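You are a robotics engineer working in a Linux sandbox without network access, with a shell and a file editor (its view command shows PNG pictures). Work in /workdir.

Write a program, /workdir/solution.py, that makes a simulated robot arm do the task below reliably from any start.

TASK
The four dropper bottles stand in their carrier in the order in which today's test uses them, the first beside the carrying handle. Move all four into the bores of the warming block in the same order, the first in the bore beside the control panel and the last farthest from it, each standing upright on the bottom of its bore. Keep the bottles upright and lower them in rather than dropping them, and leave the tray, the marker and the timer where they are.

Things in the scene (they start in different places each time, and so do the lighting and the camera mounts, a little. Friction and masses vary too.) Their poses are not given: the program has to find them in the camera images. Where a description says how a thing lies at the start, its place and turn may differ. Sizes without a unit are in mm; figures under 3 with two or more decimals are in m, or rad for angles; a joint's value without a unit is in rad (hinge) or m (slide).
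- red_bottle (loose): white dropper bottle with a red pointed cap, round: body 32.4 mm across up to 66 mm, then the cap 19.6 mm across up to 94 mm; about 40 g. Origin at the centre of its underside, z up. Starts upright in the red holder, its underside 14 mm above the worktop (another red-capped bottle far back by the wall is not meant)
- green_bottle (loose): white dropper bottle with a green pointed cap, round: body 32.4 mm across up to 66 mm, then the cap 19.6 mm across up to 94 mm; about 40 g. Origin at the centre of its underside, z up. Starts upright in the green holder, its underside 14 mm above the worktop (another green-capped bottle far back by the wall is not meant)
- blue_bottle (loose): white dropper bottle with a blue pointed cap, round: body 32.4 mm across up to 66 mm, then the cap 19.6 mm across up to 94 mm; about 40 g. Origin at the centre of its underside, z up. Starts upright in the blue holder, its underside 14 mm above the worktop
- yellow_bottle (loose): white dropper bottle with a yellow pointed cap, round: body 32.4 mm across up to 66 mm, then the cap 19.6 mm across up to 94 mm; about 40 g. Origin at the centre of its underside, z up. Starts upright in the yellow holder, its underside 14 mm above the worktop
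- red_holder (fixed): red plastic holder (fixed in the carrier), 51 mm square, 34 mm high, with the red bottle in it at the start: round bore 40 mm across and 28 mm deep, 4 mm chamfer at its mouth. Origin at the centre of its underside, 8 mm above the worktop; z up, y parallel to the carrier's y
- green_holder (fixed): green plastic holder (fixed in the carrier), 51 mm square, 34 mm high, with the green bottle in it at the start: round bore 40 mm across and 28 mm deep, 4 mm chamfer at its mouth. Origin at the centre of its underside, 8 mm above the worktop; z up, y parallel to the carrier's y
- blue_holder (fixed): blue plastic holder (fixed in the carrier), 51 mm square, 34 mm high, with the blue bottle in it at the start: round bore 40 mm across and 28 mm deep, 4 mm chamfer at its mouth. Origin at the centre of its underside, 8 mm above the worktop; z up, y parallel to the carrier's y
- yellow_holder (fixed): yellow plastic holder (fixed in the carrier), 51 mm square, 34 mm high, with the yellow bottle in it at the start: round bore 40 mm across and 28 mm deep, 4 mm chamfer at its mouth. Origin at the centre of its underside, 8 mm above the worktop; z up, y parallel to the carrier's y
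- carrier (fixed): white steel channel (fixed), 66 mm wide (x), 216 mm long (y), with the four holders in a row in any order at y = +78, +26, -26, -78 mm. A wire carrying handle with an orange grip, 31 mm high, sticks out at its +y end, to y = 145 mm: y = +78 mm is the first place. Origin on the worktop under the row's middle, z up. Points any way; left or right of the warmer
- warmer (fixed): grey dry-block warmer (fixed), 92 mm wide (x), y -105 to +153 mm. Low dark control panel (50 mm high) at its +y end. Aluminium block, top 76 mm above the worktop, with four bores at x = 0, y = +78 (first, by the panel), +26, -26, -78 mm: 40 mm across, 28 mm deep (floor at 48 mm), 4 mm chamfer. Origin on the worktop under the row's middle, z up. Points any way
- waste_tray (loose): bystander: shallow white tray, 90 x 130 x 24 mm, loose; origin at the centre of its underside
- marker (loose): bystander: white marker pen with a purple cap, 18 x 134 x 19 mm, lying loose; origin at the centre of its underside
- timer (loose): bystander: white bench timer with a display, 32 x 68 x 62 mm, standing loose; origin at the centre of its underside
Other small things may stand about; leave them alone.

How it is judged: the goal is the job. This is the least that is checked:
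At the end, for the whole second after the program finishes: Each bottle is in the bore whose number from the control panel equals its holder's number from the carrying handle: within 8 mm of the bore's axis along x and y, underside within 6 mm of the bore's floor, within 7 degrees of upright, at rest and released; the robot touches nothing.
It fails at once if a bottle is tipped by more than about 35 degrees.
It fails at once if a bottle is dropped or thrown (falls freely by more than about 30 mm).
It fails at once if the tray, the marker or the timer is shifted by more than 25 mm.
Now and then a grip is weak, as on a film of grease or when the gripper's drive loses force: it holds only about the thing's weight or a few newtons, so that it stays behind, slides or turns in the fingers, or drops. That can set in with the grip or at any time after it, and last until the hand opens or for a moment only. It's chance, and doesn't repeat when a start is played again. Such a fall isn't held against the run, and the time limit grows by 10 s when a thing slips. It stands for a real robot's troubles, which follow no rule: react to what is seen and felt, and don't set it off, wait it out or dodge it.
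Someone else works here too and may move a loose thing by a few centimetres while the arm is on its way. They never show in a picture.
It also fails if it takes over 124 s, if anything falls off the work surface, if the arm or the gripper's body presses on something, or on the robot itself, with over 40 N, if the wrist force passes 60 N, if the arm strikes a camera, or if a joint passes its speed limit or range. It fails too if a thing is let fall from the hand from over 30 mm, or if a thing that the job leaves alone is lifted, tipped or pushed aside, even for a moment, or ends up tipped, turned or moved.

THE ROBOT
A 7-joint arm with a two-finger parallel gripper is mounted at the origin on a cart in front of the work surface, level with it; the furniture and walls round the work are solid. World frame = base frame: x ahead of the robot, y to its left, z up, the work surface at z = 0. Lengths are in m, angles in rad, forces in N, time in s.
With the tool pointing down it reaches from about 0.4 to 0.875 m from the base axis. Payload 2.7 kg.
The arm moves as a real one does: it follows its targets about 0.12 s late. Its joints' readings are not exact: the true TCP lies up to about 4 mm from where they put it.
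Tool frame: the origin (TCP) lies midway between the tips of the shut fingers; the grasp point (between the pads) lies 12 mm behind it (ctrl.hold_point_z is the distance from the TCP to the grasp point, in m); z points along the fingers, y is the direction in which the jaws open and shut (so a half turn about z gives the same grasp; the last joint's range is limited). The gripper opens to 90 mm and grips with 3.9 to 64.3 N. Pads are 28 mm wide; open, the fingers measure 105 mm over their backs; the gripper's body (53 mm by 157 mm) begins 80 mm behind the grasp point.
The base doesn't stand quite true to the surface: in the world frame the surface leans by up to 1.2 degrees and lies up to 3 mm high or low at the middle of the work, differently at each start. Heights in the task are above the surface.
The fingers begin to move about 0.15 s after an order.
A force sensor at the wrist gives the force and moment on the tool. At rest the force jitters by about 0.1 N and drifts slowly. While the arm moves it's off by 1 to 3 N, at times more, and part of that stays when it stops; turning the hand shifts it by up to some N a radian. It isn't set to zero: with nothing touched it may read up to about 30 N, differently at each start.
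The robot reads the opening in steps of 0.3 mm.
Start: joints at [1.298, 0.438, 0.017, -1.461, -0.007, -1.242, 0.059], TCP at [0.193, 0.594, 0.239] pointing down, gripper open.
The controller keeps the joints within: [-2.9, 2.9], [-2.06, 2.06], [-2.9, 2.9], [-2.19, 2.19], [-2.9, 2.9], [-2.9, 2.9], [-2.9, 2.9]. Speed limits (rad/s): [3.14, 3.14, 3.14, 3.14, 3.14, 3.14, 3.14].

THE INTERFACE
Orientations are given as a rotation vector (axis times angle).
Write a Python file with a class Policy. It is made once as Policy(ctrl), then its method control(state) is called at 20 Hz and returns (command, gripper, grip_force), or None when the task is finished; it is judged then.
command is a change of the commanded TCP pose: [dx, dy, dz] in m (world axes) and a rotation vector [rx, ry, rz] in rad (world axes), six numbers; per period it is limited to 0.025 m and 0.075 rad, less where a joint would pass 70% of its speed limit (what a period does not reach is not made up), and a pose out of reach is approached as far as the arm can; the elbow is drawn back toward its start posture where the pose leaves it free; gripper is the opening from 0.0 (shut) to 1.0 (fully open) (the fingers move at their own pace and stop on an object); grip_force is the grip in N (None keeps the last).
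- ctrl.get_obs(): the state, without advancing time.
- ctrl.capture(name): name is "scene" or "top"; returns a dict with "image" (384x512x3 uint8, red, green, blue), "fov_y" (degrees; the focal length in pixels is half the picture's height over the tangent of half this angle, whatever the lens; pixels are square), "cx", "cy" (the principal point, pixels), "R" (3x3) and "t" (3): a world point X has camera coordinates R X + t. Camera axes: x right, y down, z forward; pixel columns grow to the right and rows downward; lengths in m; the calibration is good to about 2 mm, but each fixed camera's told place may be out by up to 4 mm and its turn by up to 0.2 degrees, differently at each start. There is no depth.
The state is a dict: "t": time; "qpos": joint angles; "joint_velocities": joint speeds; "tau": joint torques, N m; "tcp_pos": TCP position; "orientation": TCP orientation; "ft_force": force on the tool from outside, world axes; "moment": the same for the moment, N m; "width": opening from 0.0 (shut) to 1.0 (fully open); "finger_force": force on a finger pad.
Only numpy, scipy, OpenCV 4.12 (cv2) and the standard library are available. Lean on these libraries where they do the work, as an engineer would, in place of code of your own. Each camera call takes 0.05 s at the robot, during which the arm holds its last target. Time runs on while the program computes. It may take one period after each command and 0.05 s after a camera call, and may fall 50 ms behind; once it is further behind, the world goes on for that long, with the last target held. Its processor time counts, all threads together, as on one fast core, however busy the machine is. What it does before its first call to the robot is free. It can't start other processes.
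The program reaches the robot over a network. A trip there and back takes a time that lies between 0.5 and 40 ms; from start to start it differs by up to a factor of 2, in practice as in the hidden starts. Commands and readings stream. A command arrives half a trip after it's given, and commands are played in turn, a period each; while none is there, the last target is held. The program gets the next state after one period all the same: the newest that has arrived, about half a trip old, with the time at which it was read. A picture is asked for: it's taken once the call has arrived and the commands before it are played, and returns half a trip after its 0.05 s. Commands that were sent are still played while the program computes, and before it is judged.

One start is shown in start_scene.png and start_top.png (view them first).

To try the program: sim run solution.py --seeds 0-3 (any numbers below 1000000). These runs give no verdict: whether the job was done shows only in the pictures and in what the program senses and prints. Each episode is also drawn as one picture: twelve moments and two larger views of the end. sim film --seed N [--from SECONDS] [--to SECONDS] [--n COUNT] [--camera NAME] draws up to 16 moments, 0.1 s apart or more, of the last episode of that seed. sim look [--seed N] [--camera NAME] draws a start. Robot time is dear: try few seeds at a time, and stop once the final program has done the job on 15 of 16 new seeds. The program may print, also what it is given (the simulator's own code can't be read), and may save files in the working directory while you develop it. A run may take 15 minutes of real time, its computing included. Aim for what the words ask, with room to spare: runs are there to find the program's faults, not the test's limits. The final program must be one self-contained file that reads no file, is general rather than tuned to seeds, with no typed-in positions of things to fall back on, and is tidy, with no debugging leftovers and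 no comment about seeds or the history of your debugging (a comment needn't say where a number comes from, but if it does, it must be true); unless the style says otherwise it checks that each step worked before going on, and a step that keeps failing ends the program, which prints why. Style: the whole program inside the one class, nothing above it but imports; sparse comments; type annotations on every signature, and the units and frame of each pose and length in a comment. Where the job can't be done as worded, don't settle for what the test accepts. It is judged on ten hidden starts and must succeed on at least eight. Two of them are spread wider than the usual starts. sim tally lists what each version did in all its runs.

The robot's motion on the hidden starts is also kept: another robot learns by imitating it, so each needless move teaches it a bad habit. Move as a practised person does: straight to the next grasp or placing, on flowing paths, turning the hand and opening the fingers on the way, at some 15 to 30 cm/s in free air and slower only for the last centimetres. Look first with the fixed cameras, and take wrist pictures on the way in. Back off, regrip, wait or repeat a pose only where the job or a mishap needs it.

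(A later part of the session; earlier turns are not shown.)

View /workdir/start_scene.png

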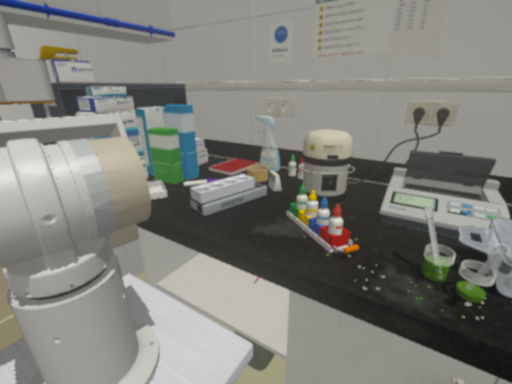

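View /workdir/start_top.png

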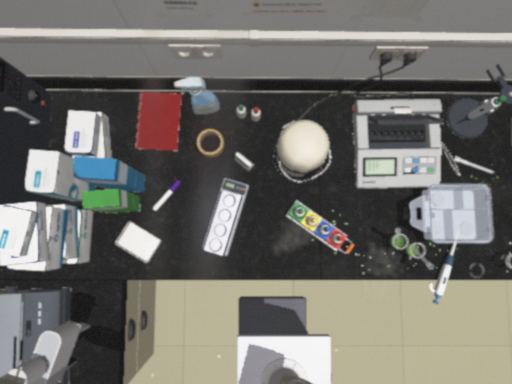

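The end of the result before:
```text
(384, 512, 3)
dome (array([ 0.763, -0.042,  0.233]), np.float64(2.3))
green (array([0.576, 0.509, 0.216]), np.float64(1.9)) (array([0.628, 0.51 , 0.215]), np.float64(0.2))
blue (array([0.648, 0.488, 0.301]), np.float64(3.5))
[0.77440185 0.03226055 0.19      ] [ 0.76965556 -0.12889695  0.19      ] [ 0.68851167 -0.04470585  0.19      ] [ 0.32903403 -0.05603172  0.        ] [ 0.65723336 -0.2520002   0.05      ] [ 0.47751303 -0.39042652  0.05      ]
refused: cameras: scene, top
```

```bash
cd /workdir; cat > per.py <<'E'
import pickle,cv2,numpy as np,time,itertools
from scipy.optimize import least_squares
from scipy.spatial.transform import Rotation as Rot
cv2.setNumThreads(1)
ROW=np.array([.078,.026,-.026,-.078])
def load(s):
    d=pickle.load(open(f'data/s{s}.pkl','rb')); out={}
    for n in('top','scene'):
        c=dict(d[n][0]); c['f']=192/np.tan(np.radians(c['fov_y']/2)); c['o']=-c['R'].T@c['t']; out[n]=c
    return out
def pj(c,X):
    p=X@c['R'].T+c['t']; return p[...,:2]/p[...,2:]*c['f']+[c['cx'],c['cy']]
def rz(a): return np.array([[np.cos(a),-np.sin(a),0],[np.sin(a),np.cos(a),0],[0,0,1]])
def plan(c,z,step):
    xs=np.arange(.2,1.0,step); ys=np.arange(-.7,.7,step)
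    g=np.stack([*np.meshgrid(xs,ys),np.full((len(ys),len(xs)),z)],-1)
    uv=pj(c,g).astype(np.float32)
    return cv2.remap(c['image'],uv,None,cv2.INTER_LINEAR),g
def search(feat,g,rects,step):
    n=int(.18/step); a=np.arange(-n,n+1)*step; X,Y=np.meshgrid(a,a); best=(-9,)
    for yaw in np.radians(np.arange(0,360,6)):
        x=X*np.cos(yaw)+Y*np.sin(yaw); y=-X*np.sin(yaw)+Y*np.cos(yaw)
        t=np.zeros(X.shape,np.float32); m=t.copy()
        for hw,y0,y1,v in rects:
            k=(abs(x)<hw)&(y>y0)&(y<y1); t[k]=v; m[k]=1
        t=(t-t[m>0].mean())*m
        r=cv2.filter2D(feat,-1,t/np.abs(t).sum()*2,borderType=cv2.BORDER_CONSTANT)
        _,v,_,(i,j)=cv2.minMaxLoc(r)
        if v>best[0]: best=(v,np.array([*g[j,i,:2],0,yaw]))
    return best
def coarse(c):
    st=.005
    im,g=plan(c,.065,st); f=im.min(2).astype(np.float32)/255
    w=search(np.clip(f,.2,.6),g,[(.066,-.128,.175,0),(.044,-.105,.153,.45),(.036,-.103,.105,1)],st)
    im,g=plan(c,.042,st); f=(im.max(2).astype(np.float32)-im.min(2))/255
    k=search(np.clip(f,0,.3),g,[(.05,-.13,.165,0),(.026,-.104,.104,1),(.02,.131,.147,1)],st)
    return w,k
if __name__=='__main__':
  ims=[]
  for s in range(14):
    C=load(s);t=time.time();w,k=coarse(C['top']);print(s,round(time.time()-t,2),w[0],w[1].round(3),k[0],k[1].round(3))
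    im=cv2.resize(C['top']['image'][...,::-1],None,fx=2,fy=2)
    for (v,p),z in((w,.076),(k,.042)):
        for i,y in enumerate(ROW): cv2.circle(im,(pj(C['top'],rz(p[3])@[0,y,z]+p[:3])*2+.5).astype(int),3,(255,0,255) if i==0 else (0,0,0),-1)
    ims.append(im[300:600,280:820])
  ims.append(ims[0]*0);cv2.imwrite('a.png',np.vstack([np.hstack(ims[i:i+3]) for i in range(0,15,3)]))
E
python3 per.py
```

View /workdir/a.png

```text
0 1.53 0.3744685649871826 [0.845 0.655 0.    4.712] 0.18543416261672974 [0.895 0.4   0.    1.571]
1 1.53 0.3723951280117035 [0.845 0.655 0.    4.712] 0.2016012966632843 [0.58  0.175 0.    2.827]
2 1.53 0.3634794354438782 [0.845 0.66  0.    4.712] 0.18557208776474 [0.895 0.4   0.    1.571]
3 1.5 0.36624014377593994 [0.845 0.655 0.    4.712] 0.1983548104763031 [0.555 0.235 0.    0.524]
4 1.54 0.36020728945732117 [0.845 0.66  0.    4.712] 0.18745532631874084 [ 0.465 -0.07   0.     3.665]
5 1.77 0.35854703187942505 [0.85  0.66  0.    4.712] 0.1968783289194107 [0.54  0.25  0.    4.922]
6 1.77 0.35704120993614197 [0.845 0.66  0.    4.712] 0.18248236179351807 [0.895 0.395 0.    1.571]
7 1.54 0.3660239279270172 [0.845 0.66  0.    4.712] 0.19081205129623413 [0.545 0.165 0.    4.608]
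8 1.56 0.3558695316314697 [ 0.235 -0.6    0.     3.142] 0.18120673298835754 [0.895 0.485 0.    1.571]
9 1.56 0.3527598977088928 [ 0.545 -0.13   0.     2.618] 0.18493063747882843 [0.895 0.395 0.    1.571]
10 1.63 0.37471407651901245 [0.845 0.655 0.    4.712] 0.18066084384918213 [ 0.595 -0.115  0.     4.084]
11 1.6 0.3699379861354828 [0.55  0.185 0.    3.979] 0.18284043669700623 [0.89  0.485 0.    1.571]
12 1.8 0.3615553677082062 [0.845 0.66  0.    4.712] 0.19803787767887115 [0.49  0.255 0.    4.294]
13 1.92 0.367073655128479 [0.845 0.655 0.    4.712] 0.1810661405324936 [0.895 0.395 0.    1.571]
```

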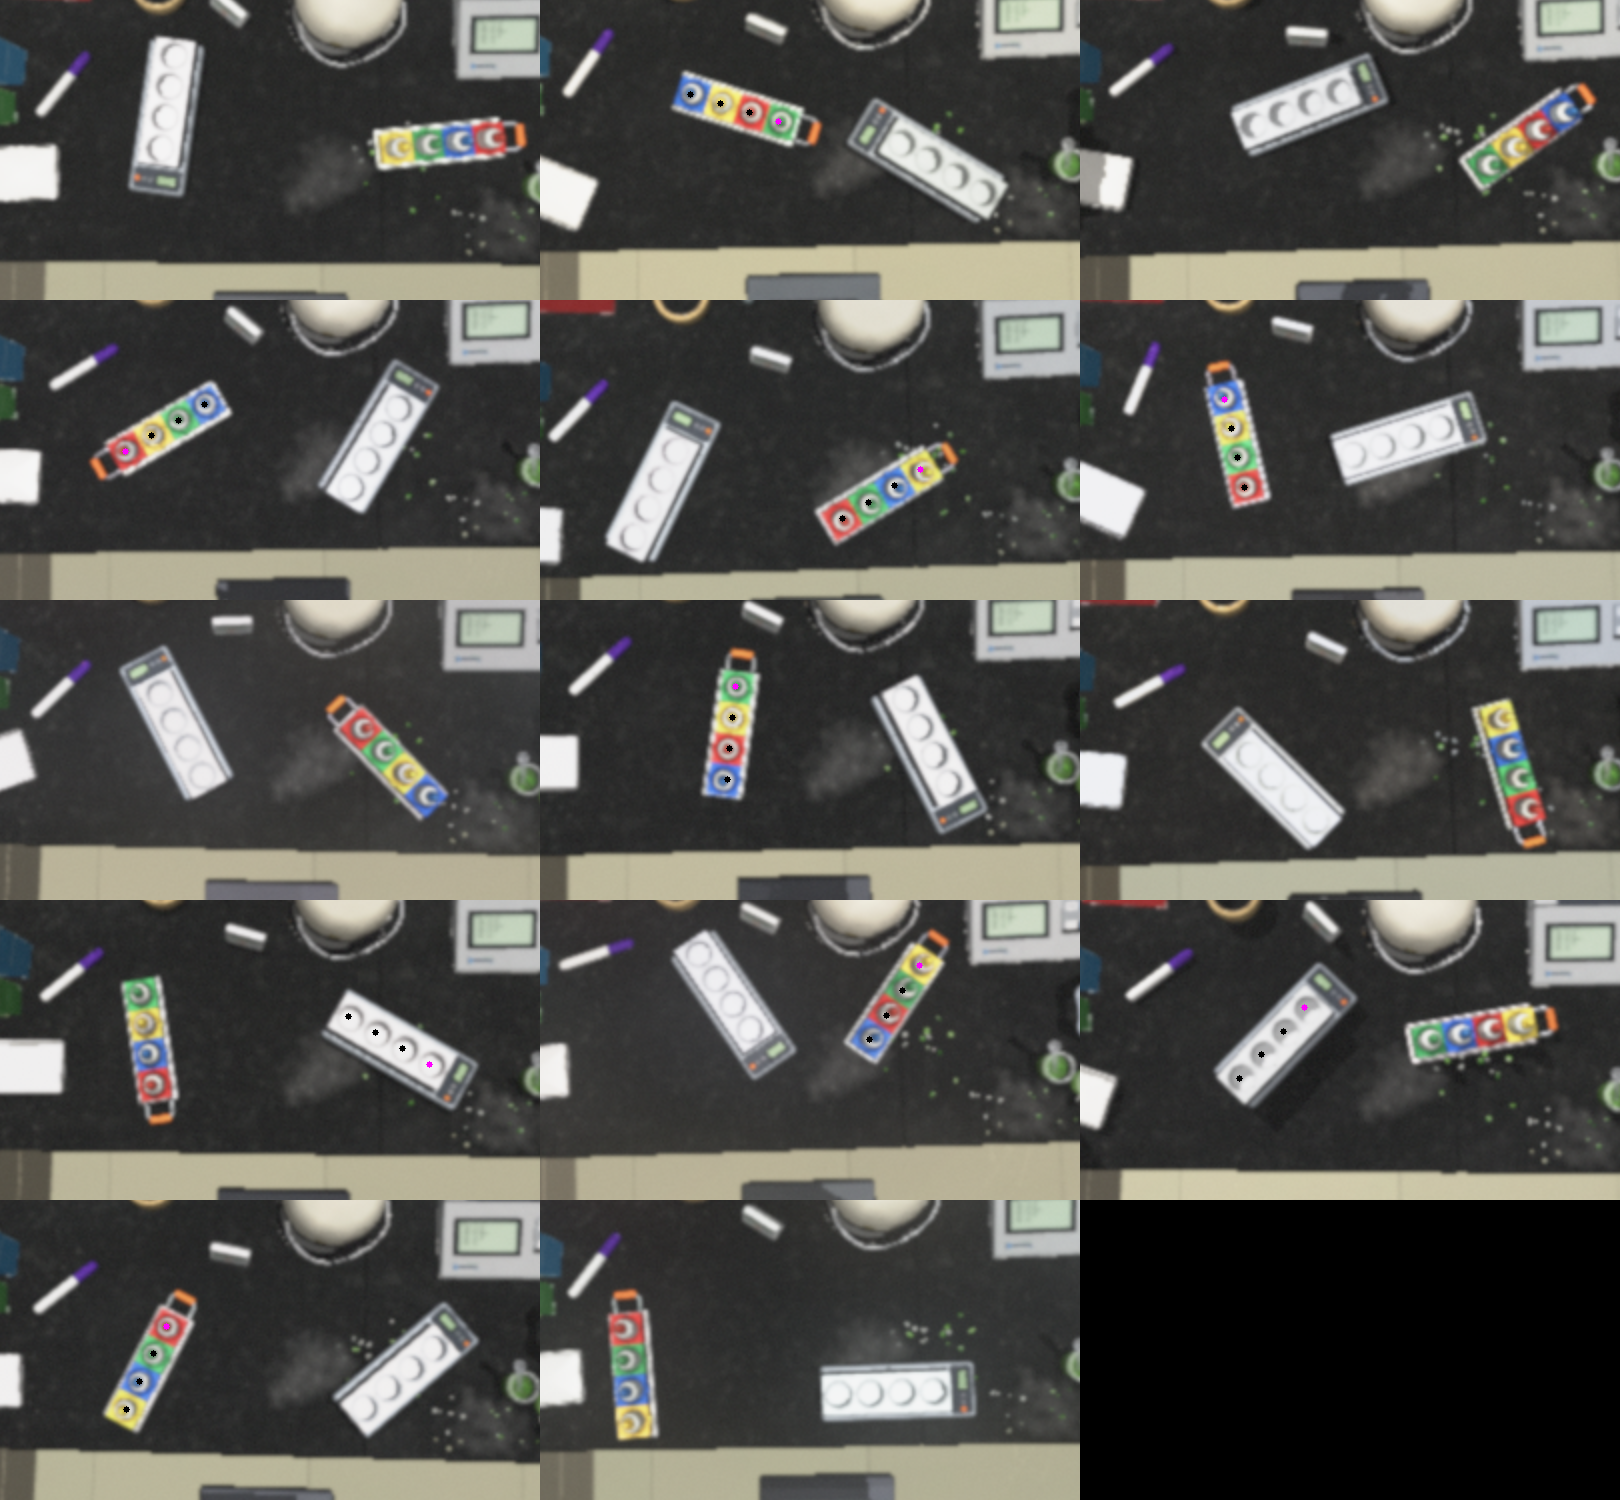

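```bash
cd /workdir; cat > per2.py <<'E'
from per import *
def bp(c,uv,z):
    d=np.concatenate([(uv-[c['cx'],c['cy']])/c['f'],np.ones_like(uv[...,:1])],-1)@c['R']
    return c['o']+d*((z-c['o'][2])/d[...,2])[...,None]
def sample(c,im,X):
    uv=np.rint(pj(c,X)).astype(int)
    return im[uv[...,1].clip(0,383),uv[...,0].clip(0,511)]
def hues(img):
    r,g,b=np.moveaxis(img.astype(np.float32),-1,0); s=np.maximum(np.maximum(r,g),b)+30
    return np.stack([(r-np.maximum(g,b)-abs(g-b))/s,(g-np.maximum(r,b))/s,(b-r)/s,(np.minimum(r,g)-b-abs(r-g))/s,np.minimum(r-g,1.5*(g-b))/s],-1)
def guesses(c,mark,pts):
    h=hues(c['image'])[...,4]; h=cv2.GaussianBlur(h,(0,0),.7)
    v,u=np.nonzero((h==cv2.dilate(h,np.ones((3,3))))&(h>.06))
    P=bp(c,np.c_[u,v].astype(float),mark[2]); k=(np.hypot(P[:,0],P[:,1])<1)&(P[:,0]>.25)
    P=P[k][np.argsort(-h[v,u][k])[:40]]
    yaw=np.radians(np.arange(0,360,2)); R=np.array([rz(a) for a in yaw])
    O=P[:,None]-R@mark
    return O,yaw,O[:,:,None]+pts@R.transpose(0,2,1)
def coarse(c):
    pts=[];val=[]
    for y in np.arange(-.09,.1,.026):
        for x,z,v in((-.022,.076,1),(.022,.076,1),(-.066,.03,0),(.066,.03,0)): pts.append((x,y,z));val.append(v)
    for x in(-.025,0,.025):
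        pts+=[(x,-.125,.03),(x,.17,.03)];val+=[0,0]
    pts+=[(-.02,.131,.05)]*3+[(.005,.122,.05),(.005,.138,.05)]*2;val+=[.8]*3+[.3]*4
    O,yaw,X=guesses(c,np.array([.028,.131,.05]),np.array(pts))
    g=sample(c,c['image'][...,1].astype(np.float32),X); val=np.array(val)-np.mean(val); g-=g.mean(-1,keepdims=True)
    sc=g@val/np.linalg.norm(val)/(np.linalg.norm(g,axis=-1)+30)
    i,j=np.unravel_index(sc.argmax(),sc.shape); w=(sc.max(),np.r_[O[i,j],yaw[j]],np.sort(sc.max(1))[-2])
    pts=np.array([(x,y+d,.042) for y in ROW for x in(-.02,.02) for d in(-.02,.02)])
    O,yaw,X=guesses(c,np.array([0,.139,.027]),pts)
    h=sample(c,hues(c['image'])[...,:4].clip(0,.25)*4,X).reshape(*O.shape[:2],4,4,4).mean(3)
    perms=np.array(list(itertools.permutations(range(4))))
    sc=h[:,:,np.arange(4),perms].prod(-1)**.25
    i,j,p=np.unravel_index(sc.argmax(),sc.shape)
    return w,(sc.max(),np.r_[O[i,j],yaw[j]],np.sort(sc.max((1,2)))[-2],perms[p])
if __name__=='__main__':
  ims=[]
  for s in range(14):
    C=load(s);t=time.time();w,k=coarse(C['top']);print(s,round(time.time()-t,2),np.round([w[0],w[2]],2),w[1].round(3),np.round([k[0],k[2]],2),k[1].round(3),k[3])
    im=cv2.resize(C['top']['image'][...,::-1],None,fx=2,fy=2)
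    for (v,p,*_),z in((w,.076),(k,.042)):
        for i,y in enumerate(ROW): cv2.circle(im,(pj(C['top'],rz(p[3])@[0,y,z]+p[:3])*2+.5).astype(int),3,(255,0,255) if i==0 else (0,0,0),-1)
    ims.append(im[300:600,280:820])
  ims.append(ims[0]*0);cv2.imwrite('a.png',np.vstack([np.hstack(ims[i:i+3]) for i in range(0,15,3)]))
E
python3 per2.py
```

View /workdir/a.png

```text
0 0.08 [0.95 0.7 ] [0.618 0.245 0.    1.431] [0.99 0.91] [ 0.548 -0.225 -0.     3.246] [0 2 1 3]
1 0.08 [0.94 0.69] [ 0.474 -0.167  0.     5.69 ] [1.   0.97] [ 0.581  0.173 -0.     2.758] [1 0 3 2]
2 0.06 [0.95 0.75] [0.59  0.144 0.    3.456] [1.   0.97] [ 0.531 -0.24  -0.     3.735] [2 0 3 1]
3 0.06 [0.94 0.78] [ 0.517 -0.119  0.     4.119] [1.   0.94] [ 0.557  0.231 -0.     0.524] [0 3 1 2]
4 0.05 [0.95 0.72] [0.484 0.311 0.    4.154] [0.89 0.39] [ 0.459 -0.067 -0.     3.63 ] [3 2 1 0]
5 0.06 [0.94 0.75] [ 0.534 -0.027  0.     3.421] [0.91 0.75] [ 0.538  0.248 -0.     4.887] [2 3 1 0]
6 0.05 [0.94 0.73] [0.541 0.198 0.    5.166] [1.   0.96] [ 0.506 -0.171 -0.     5.48 ] [0 1 3 2]
7 0.06 [0.95 0.73] [ 0.525 -0.161  0.     1.955] [0.98 0.93] [ 0.541  0.166 -0.     4.608] [1 3 0 2]
8 0.06 [0.95 0.61] [0.47  0.166 0.    5.445] [1.   0.93] [ 0.493 -0.224 -0.     1.815] [0 1 2 3]
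9 0.06 [0.94 0.72] [ 0.548 -0.139  0.     2.548] [1.   0.97] [ 0.541  0.275 -0.     1.745] [0 2 3 1]
10 0.05 [0.94 0.67] [0.62  0.176 0.    2.094] [0.99 0.5 ] [ 0.595 -0.118 -0.     4.084] [3 1 0 2]
11 0.06 [0.94 0.7 ] [0.553 0.18  0.    3.91 ] [1.   0.97] [ 0.573 -0.152 -0.     3.351] [3 0 2 1]
12 0.05 [0.95 0.67] [ 0.484 -0.176  0.     3.84 ] [0.83 0.57] [ 0.487  0.259 -0.     4.259] [0 1 2 3]
13 0.06 [0.94 0.74] [ 0.437 -0.059  0.     3.142] [1.   0.99] [ 0.474  0.366 -0.     4.782] [0 1 2 3]
```

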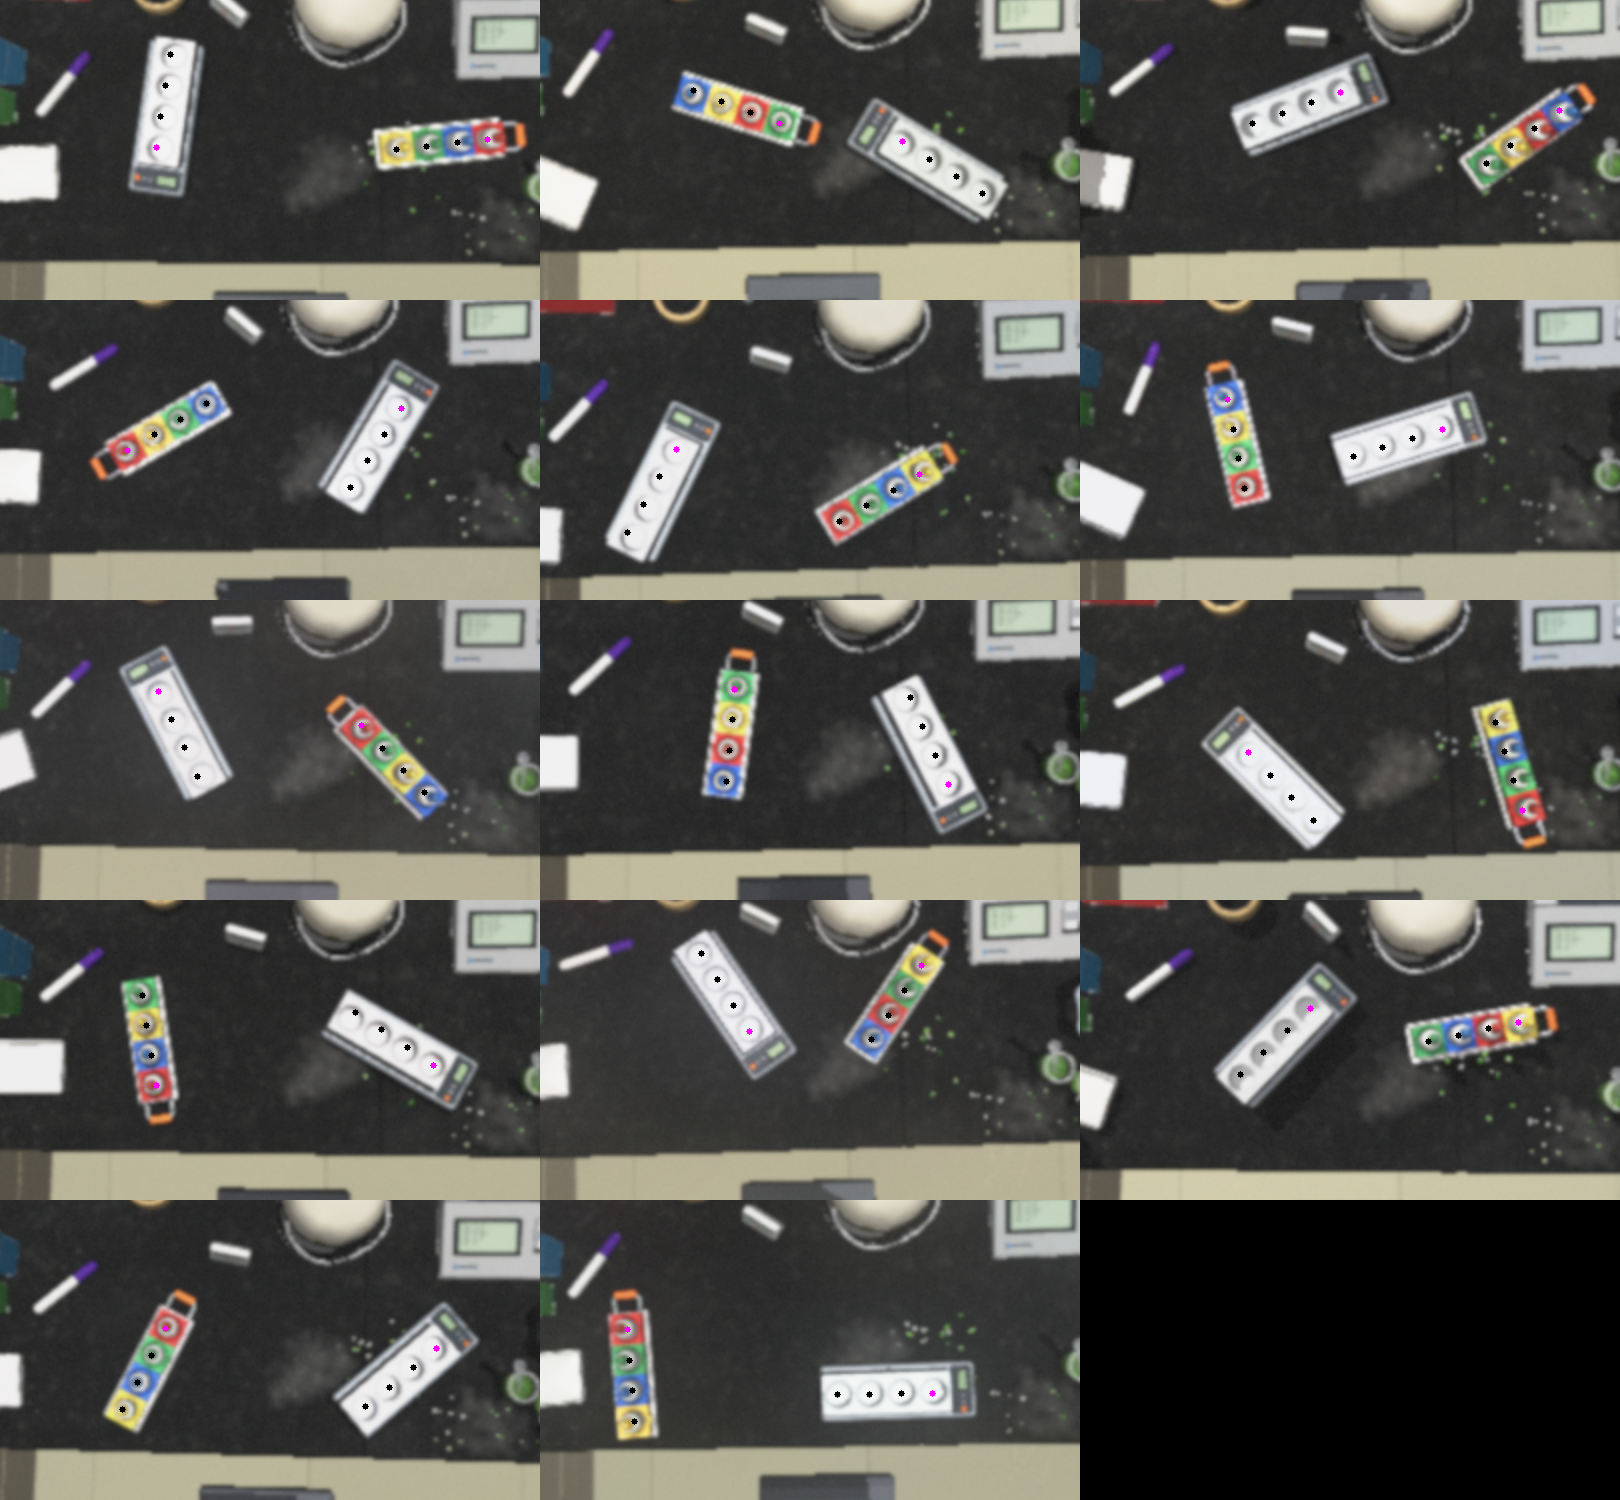

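```bash
cd /workdir; cat > per3.py <<'E'
from per2 import *
D=dict(bw=.033,bl=.104,bz=.040,gw=.037,pw=.040,p0=.112,p1=.148,pz=.048,dx=-.019,dy=.131,dw=.014,dl=.007,ox=.028,oy=.131,
 ch=.016,sh=.052,sh2=.060,sr=.011,c0=.066,c1=.078,c2=.087,cr=.0045,gy=.139,gz=.026,gx=.018,top=1.,scene=1.)
def ring(x,y,z,r):
    a=np.arange(16)*np.pi/8; return np.c_[x+r*1.013*np.cos(a),y+r*1.013*np.sin(a),np.full(16,z)]
def rect(x0,x1,y0,y1,z): return np.array([(x0,y0,z),(x1,y0,z),(x1,y1,z),(x0,y1,z)])
def box(name,eye,x0,x1,y0,y1,z0,z1):
    lo,hi=rect(x0,x1,y0,y1,z0),rect(x0,x1,y0,y1,z1)
    seen=(eye[1]<y0,eye[0]>x1,eye[1]>y1,eye[0]<x0)
    return [(f'{name}{i}',np.r_[lo[[i,(i+1)%4]],hi[[i,(i+1)%4]]]) for i in range(4) if seen[i]]+[(name,hi)]
def warmer(eye,D):
    m=box('base',eye,-.046,.046,-.105,.153,.003,D['bz'])
    panel=box('panel',eye,-D['pw'],D['pw'],D['p0'],D['p1'],D['bz'],D['pz'])+[('lcd',rect(D['dx']-D['dw'],D['dx']+D['dw'],D['dy']-D['dl'],D['dy']+D['dl'],D['pz'])),('button',ring(D['ox'],D['oy'],.05,.005))]
    block=[('seal',rect(-D['gw'],D['gw'],-.105,D['bl']+.003,D['bz']))]+box('block',eye,-D['bw'],D['bw'],-D['bl'],D['bl'],D['bz']+.002,.076)
    for y in ROW:
        block+=[('chamfer',ring(0,y,.076,.024))]
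        a=ring(0,y,.076,.024)[:,:2];
        def up(z,r): 
            p=ring(0,y,z,r); return (eye+(p-eye)*(.076-eye[2])/(z-eye[2]))[:,:2]
        for name,z in(('wall',.072),('floor',.048)):
            ar,q=cv2.intersectConvexConvex((a*1e3).astype(np.float32),(up(z,.02)*1e3).astype(np.float32))
            if ar>1: a=q[:,0]/1e3; block+=[(name,np.c_[a,np.full(len(a),.076)])]
    return m+(block+panel if eye[1]>.11 else panel+block)
def bottle(name,x,y,z,D,z0=.026):
    L=lambda *p:np.vstack([ring(x,y,z+h,r) for h,r in p])
    return [('body',L((z0,.0162),(D['sh'],.0162))),('shoulder',L((D['sh'],.0162),(D['sh2'],D['sr']))),('neck',L((D['sh2'],.007),(D['c0'],.007))),(name,L((D['c0'],.0098),(D['c1'],.0098),(D['c2'],D['cr']))),(name,L((D['c2'],D['cr']),(.094,.003)))]
def carrier(eye,D):
    m=box('steel',eye,-.033,.033,-.108,.108,0,D['ch'])
    m+=[('grip',np.r_[rect(-D['gx'],D['gx'],D['gy']-.006,D['gy']+.006,D['gz']),rect(-D['gx'],D['gx'],D['gy'],D['gy'],D['gz']+.005),rect(-D['gx'],D['gx'],D['gy'],D['gy'],D['gz']-.005)])]
    o=np.argsort(-abs(ROW-eye[1]))
    for i in o:
        y=ROW[i]; m+=box(f'holder{i}_',eye,-.0255,.0255,y-.026,y+.026,D['ch']-.002,.042)+[(f'bore{i}',ring(0,y,.039,.02))]
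    for i in o: m+=bottle(f'cap{i}',0,ROW[i],.014,D)
    return m
SS=4
class Fit:
    def __init__(s,c,model,pose,D,blur):
        s.c=c;s.blur=blur
        parts=model(rz(pose[3]).T@(c['o']-pose[:3]),D)
        names=sorted({n for n,_ in parts}); s.names=names
        s.lab=[names.index(n)+1 for n,_ in parts]; s.P=np.vstack([p for _,p in parts]); s.cut=np.cumsum([len(p) for _,p in parts])[:-1]
        uv=pj(c,s.P@rz(pose[3]).T+pose[:3]); s.lo=np.maximum(np.floor(uv.min(0))-8,0).astype(int); hi=np.minimum(np.ceil(uv.max(0))+9,[512,384]).astype(int)
        s.im=c['image'][s.lo[1]:hi[1],s.lo[0]:hi[0]].astype(np.float32); s.h,s.w=s.im.shape[:2]
    def labels(s,pose):
        uv=(pj(s.c,s.P@rz(pose[3]).T+pose[:3])-s.lo+.5)*SS-.5
        L=np.zeros((s.h*SS,s.w*SS),np.uint8)
        for l,q in zip(s.lab,np.split(np.rint(uv*16).astype(np.int32),s.cut)): cv2.fillConvexPoly(L,cv2.convexHull(q),l,cv2.LINE_8,4)
        return L
    def soft(s,a): return cv2.GaussianBlur(cv2.resize(a,(s.w,s.h),interpolation=cv2.INTER_AREA).astype(np.float32),(0,0),s.blur)
    def colours(s,pose,W=None):
        L=s.labels(pose); A=np.stack([s.soft(cv2.compare(L,l,cv2.CMP_EQ)) for l in range(len(s.names)+1)],-1)/255
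        out=(A[...,0]>.99).astype(np.float32)
        bg=cv2.GaussianBlur(s.im*out[...,None],(0,0),2)/(cv2.GaussianBlur(out,(0,0),2)[...,None]+1e-6)
        k=out==0; B=A[k][:,1:]; y=(s.im-A[...,:1]*bg)[k]; w=np.ones(len(y))
        for _ in range(3):
            Bw=B*w[:,None]; col=np.linalg.solve(Bw.T@B+.01*np.eye(B.shape[1]),Bw.T@y+.01*128).clip(0,255); r=y-B@col; w=1/(1+(r**2).sum(1)/30**2)
        s.lut=np.zeros((256,4),np.uint8); s.lut[0,3]=255; s.lut[1:len(col)+1,:3]=col.round(); s.bg=bg; s.k=k
        return r,w
    def draw(s,pose):
        L=s.labels(pose); a=s.soft(s.lut.view(np.uint32)[:,0][L].view(np.uint8).reshape(*L.shape,4))
        return a[...,:3]+a[...,3:]/255*s.bg
    def run(s,pose,axes,n=8):
        pose=pose.copy()
        for it in range(n):
            r,w=s.colours(pose)
            if it%3==0: J=np.stack([(s.draw(pose+a)-s.draw(pose-a))[s.k].ravel()/2 for a in axes],1)
            Jw=J*np.repeat(w,3)[:,None]; d=np.linalg.solve(Jw.T@J,Jw.T@r.ravel())*1.5
            pose+=d.clip(-3,3)@axes
            if abs(d).max()<.04:break
        s.cost=np.log1p((r**2).sum(1)/30**2).sum(); s.it=it; s.w_=w.mean()
        return pose
AT=np.diag([.0015,.0015,0,.015])[[0,1,3]]
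def AS(c,pose):
    d=pose[:3]-c['o']; return np.array([[-d[1]/np.hypot(*d[:2])*.001,d[0]/np.hypot(*d[:2])*.001,0,0],[0,0,.001,0],[0,0,0,.015]])
def fitall(C,D,init=None):
    if init is None: w,k=coarse(C['top']); init=[w[1],w[1],k[1],k[1]]; first=True
    else: first=False
    out=[];F=[]
    for i,model in enumerate((warmer,carrier)):
        f=Fit(C['top'],model,init[2*i],D,D['top']); p=f.run(init[2*i],AT,12); out.append(p);F.append(f)
        p0=p if first else init[2*i+1]
        f=Fit(C['scene'],model,p0,D,D['scene']); out.append(f.run(p0,AS(C['scene'],p),12));F.append(f)
    return out,F
def show(Cs,D,fn):
    rows=[]
    for s,C in Cs.items():
        t=time.time();P,F=fitall(C,D);print(s,round(time.time()-t,2),[f.it for f in F],np.round([f.w_ for f in F],2),((P[1]-P[0])*[1e3,1e3,1e3,57.3]).round(1),((P[3]-P[2])*[1e3,1e3,1e3,57.3]).round(1))
        r=[]
        for p,f in zip(P,F):
            for im in(f.im,f.draw(p)):
                k=220/max(im.shape[:2]);a=np.zeros((220,220,3),np.uint8);b=cv2.resize(im,None,fx=k,fy=k,interpolation=cv2.INTER_CUBIC).clip(0,255)[:220,:220];a[:b.shape[0],:b.shape[1]]=b;r.append(a)
        rows.append(np.hstack(r))
    cv2.imwrite(fn,np.vstack(rows[:7])[...,::-1])
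if __name__=='__main__':
    Cs={s:load(s) for s in range(14)}
    Ps={s:fitall(C,D)[0] for s,C in Cs.items()}
    def cost(D,idx):
        t=0
        for s,C in Cs.items():
            for i in idx:
                n=('top','scene')[i%2]; f=Fit(C[n],(warmer,carrier)[i//2],Ps[s][i],D,D[n]); f.colours(Ps[s][i]); t+=np.log1p(((f.im-f.draw(Ps[s][i]))**2).sum(-1)/30**2).sum()
        return t
    keys=list(D)
    for st in(.002,.001,.001,.0005):
        for k in keys:
            idx={'top':[0,2],'scene':[1,3]}.get(k,[0,1] if keys.index(k)<keys.index('ch') else [2,3]); h=st*(80 if k in('top','scene') else 1)
            c0=cost(D,idx)
            for sg in(1,-1):
                moved=False
                for _ in range(4):
                    E=dict(D);E[k]+=sg*h;c=cost(E,idx)
                    if c<c0: D[k]=E[k];c0=c;moved=True
                    else:break
                if moved:break
        Ps={s:fitall(C,D,Ps[s])[0] for s,C in Cs.items()}
        print({k:round(v,4) for k,v in D.items()},flush=True)
    pickle.dump(D,open('D.pkl','wb'))
    show(Cs,D,'a.png')
E
OPENBLAS_NUM_THREADS=1 python3 per3.py
```

View /workdir/a.png

```text
Traceback (most recent call last):
  File "/workdir/per3.py", line 96, in <module>
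    Ps={s:fitall(C,D)[0] for s,C in Cs.items()}
          ~~~~~~^^^^^
  File "/workdir/per3.py", line 80, in fitall
    f=Fit(C['top'],model,init[2*i],D,D['top']); p=f.run(init[2*i],AT,12); out.append(p);F.append(f)
                                                  ~~~~~^^^^^^^^^^^^^^^^^
  File "/workdir/per3.py", line 67, in run
    Jw=J*np.repeat(w,3)[:,None]; d=np.linalg.solve(Jw.T@J,Jw.T@r.ravel())*1.5
       ~^~~~~~~~~~~~~~~~~~~~~~~
ValueError: operands could not be broadcast together with shapes (7974,3) (7968,1)
```

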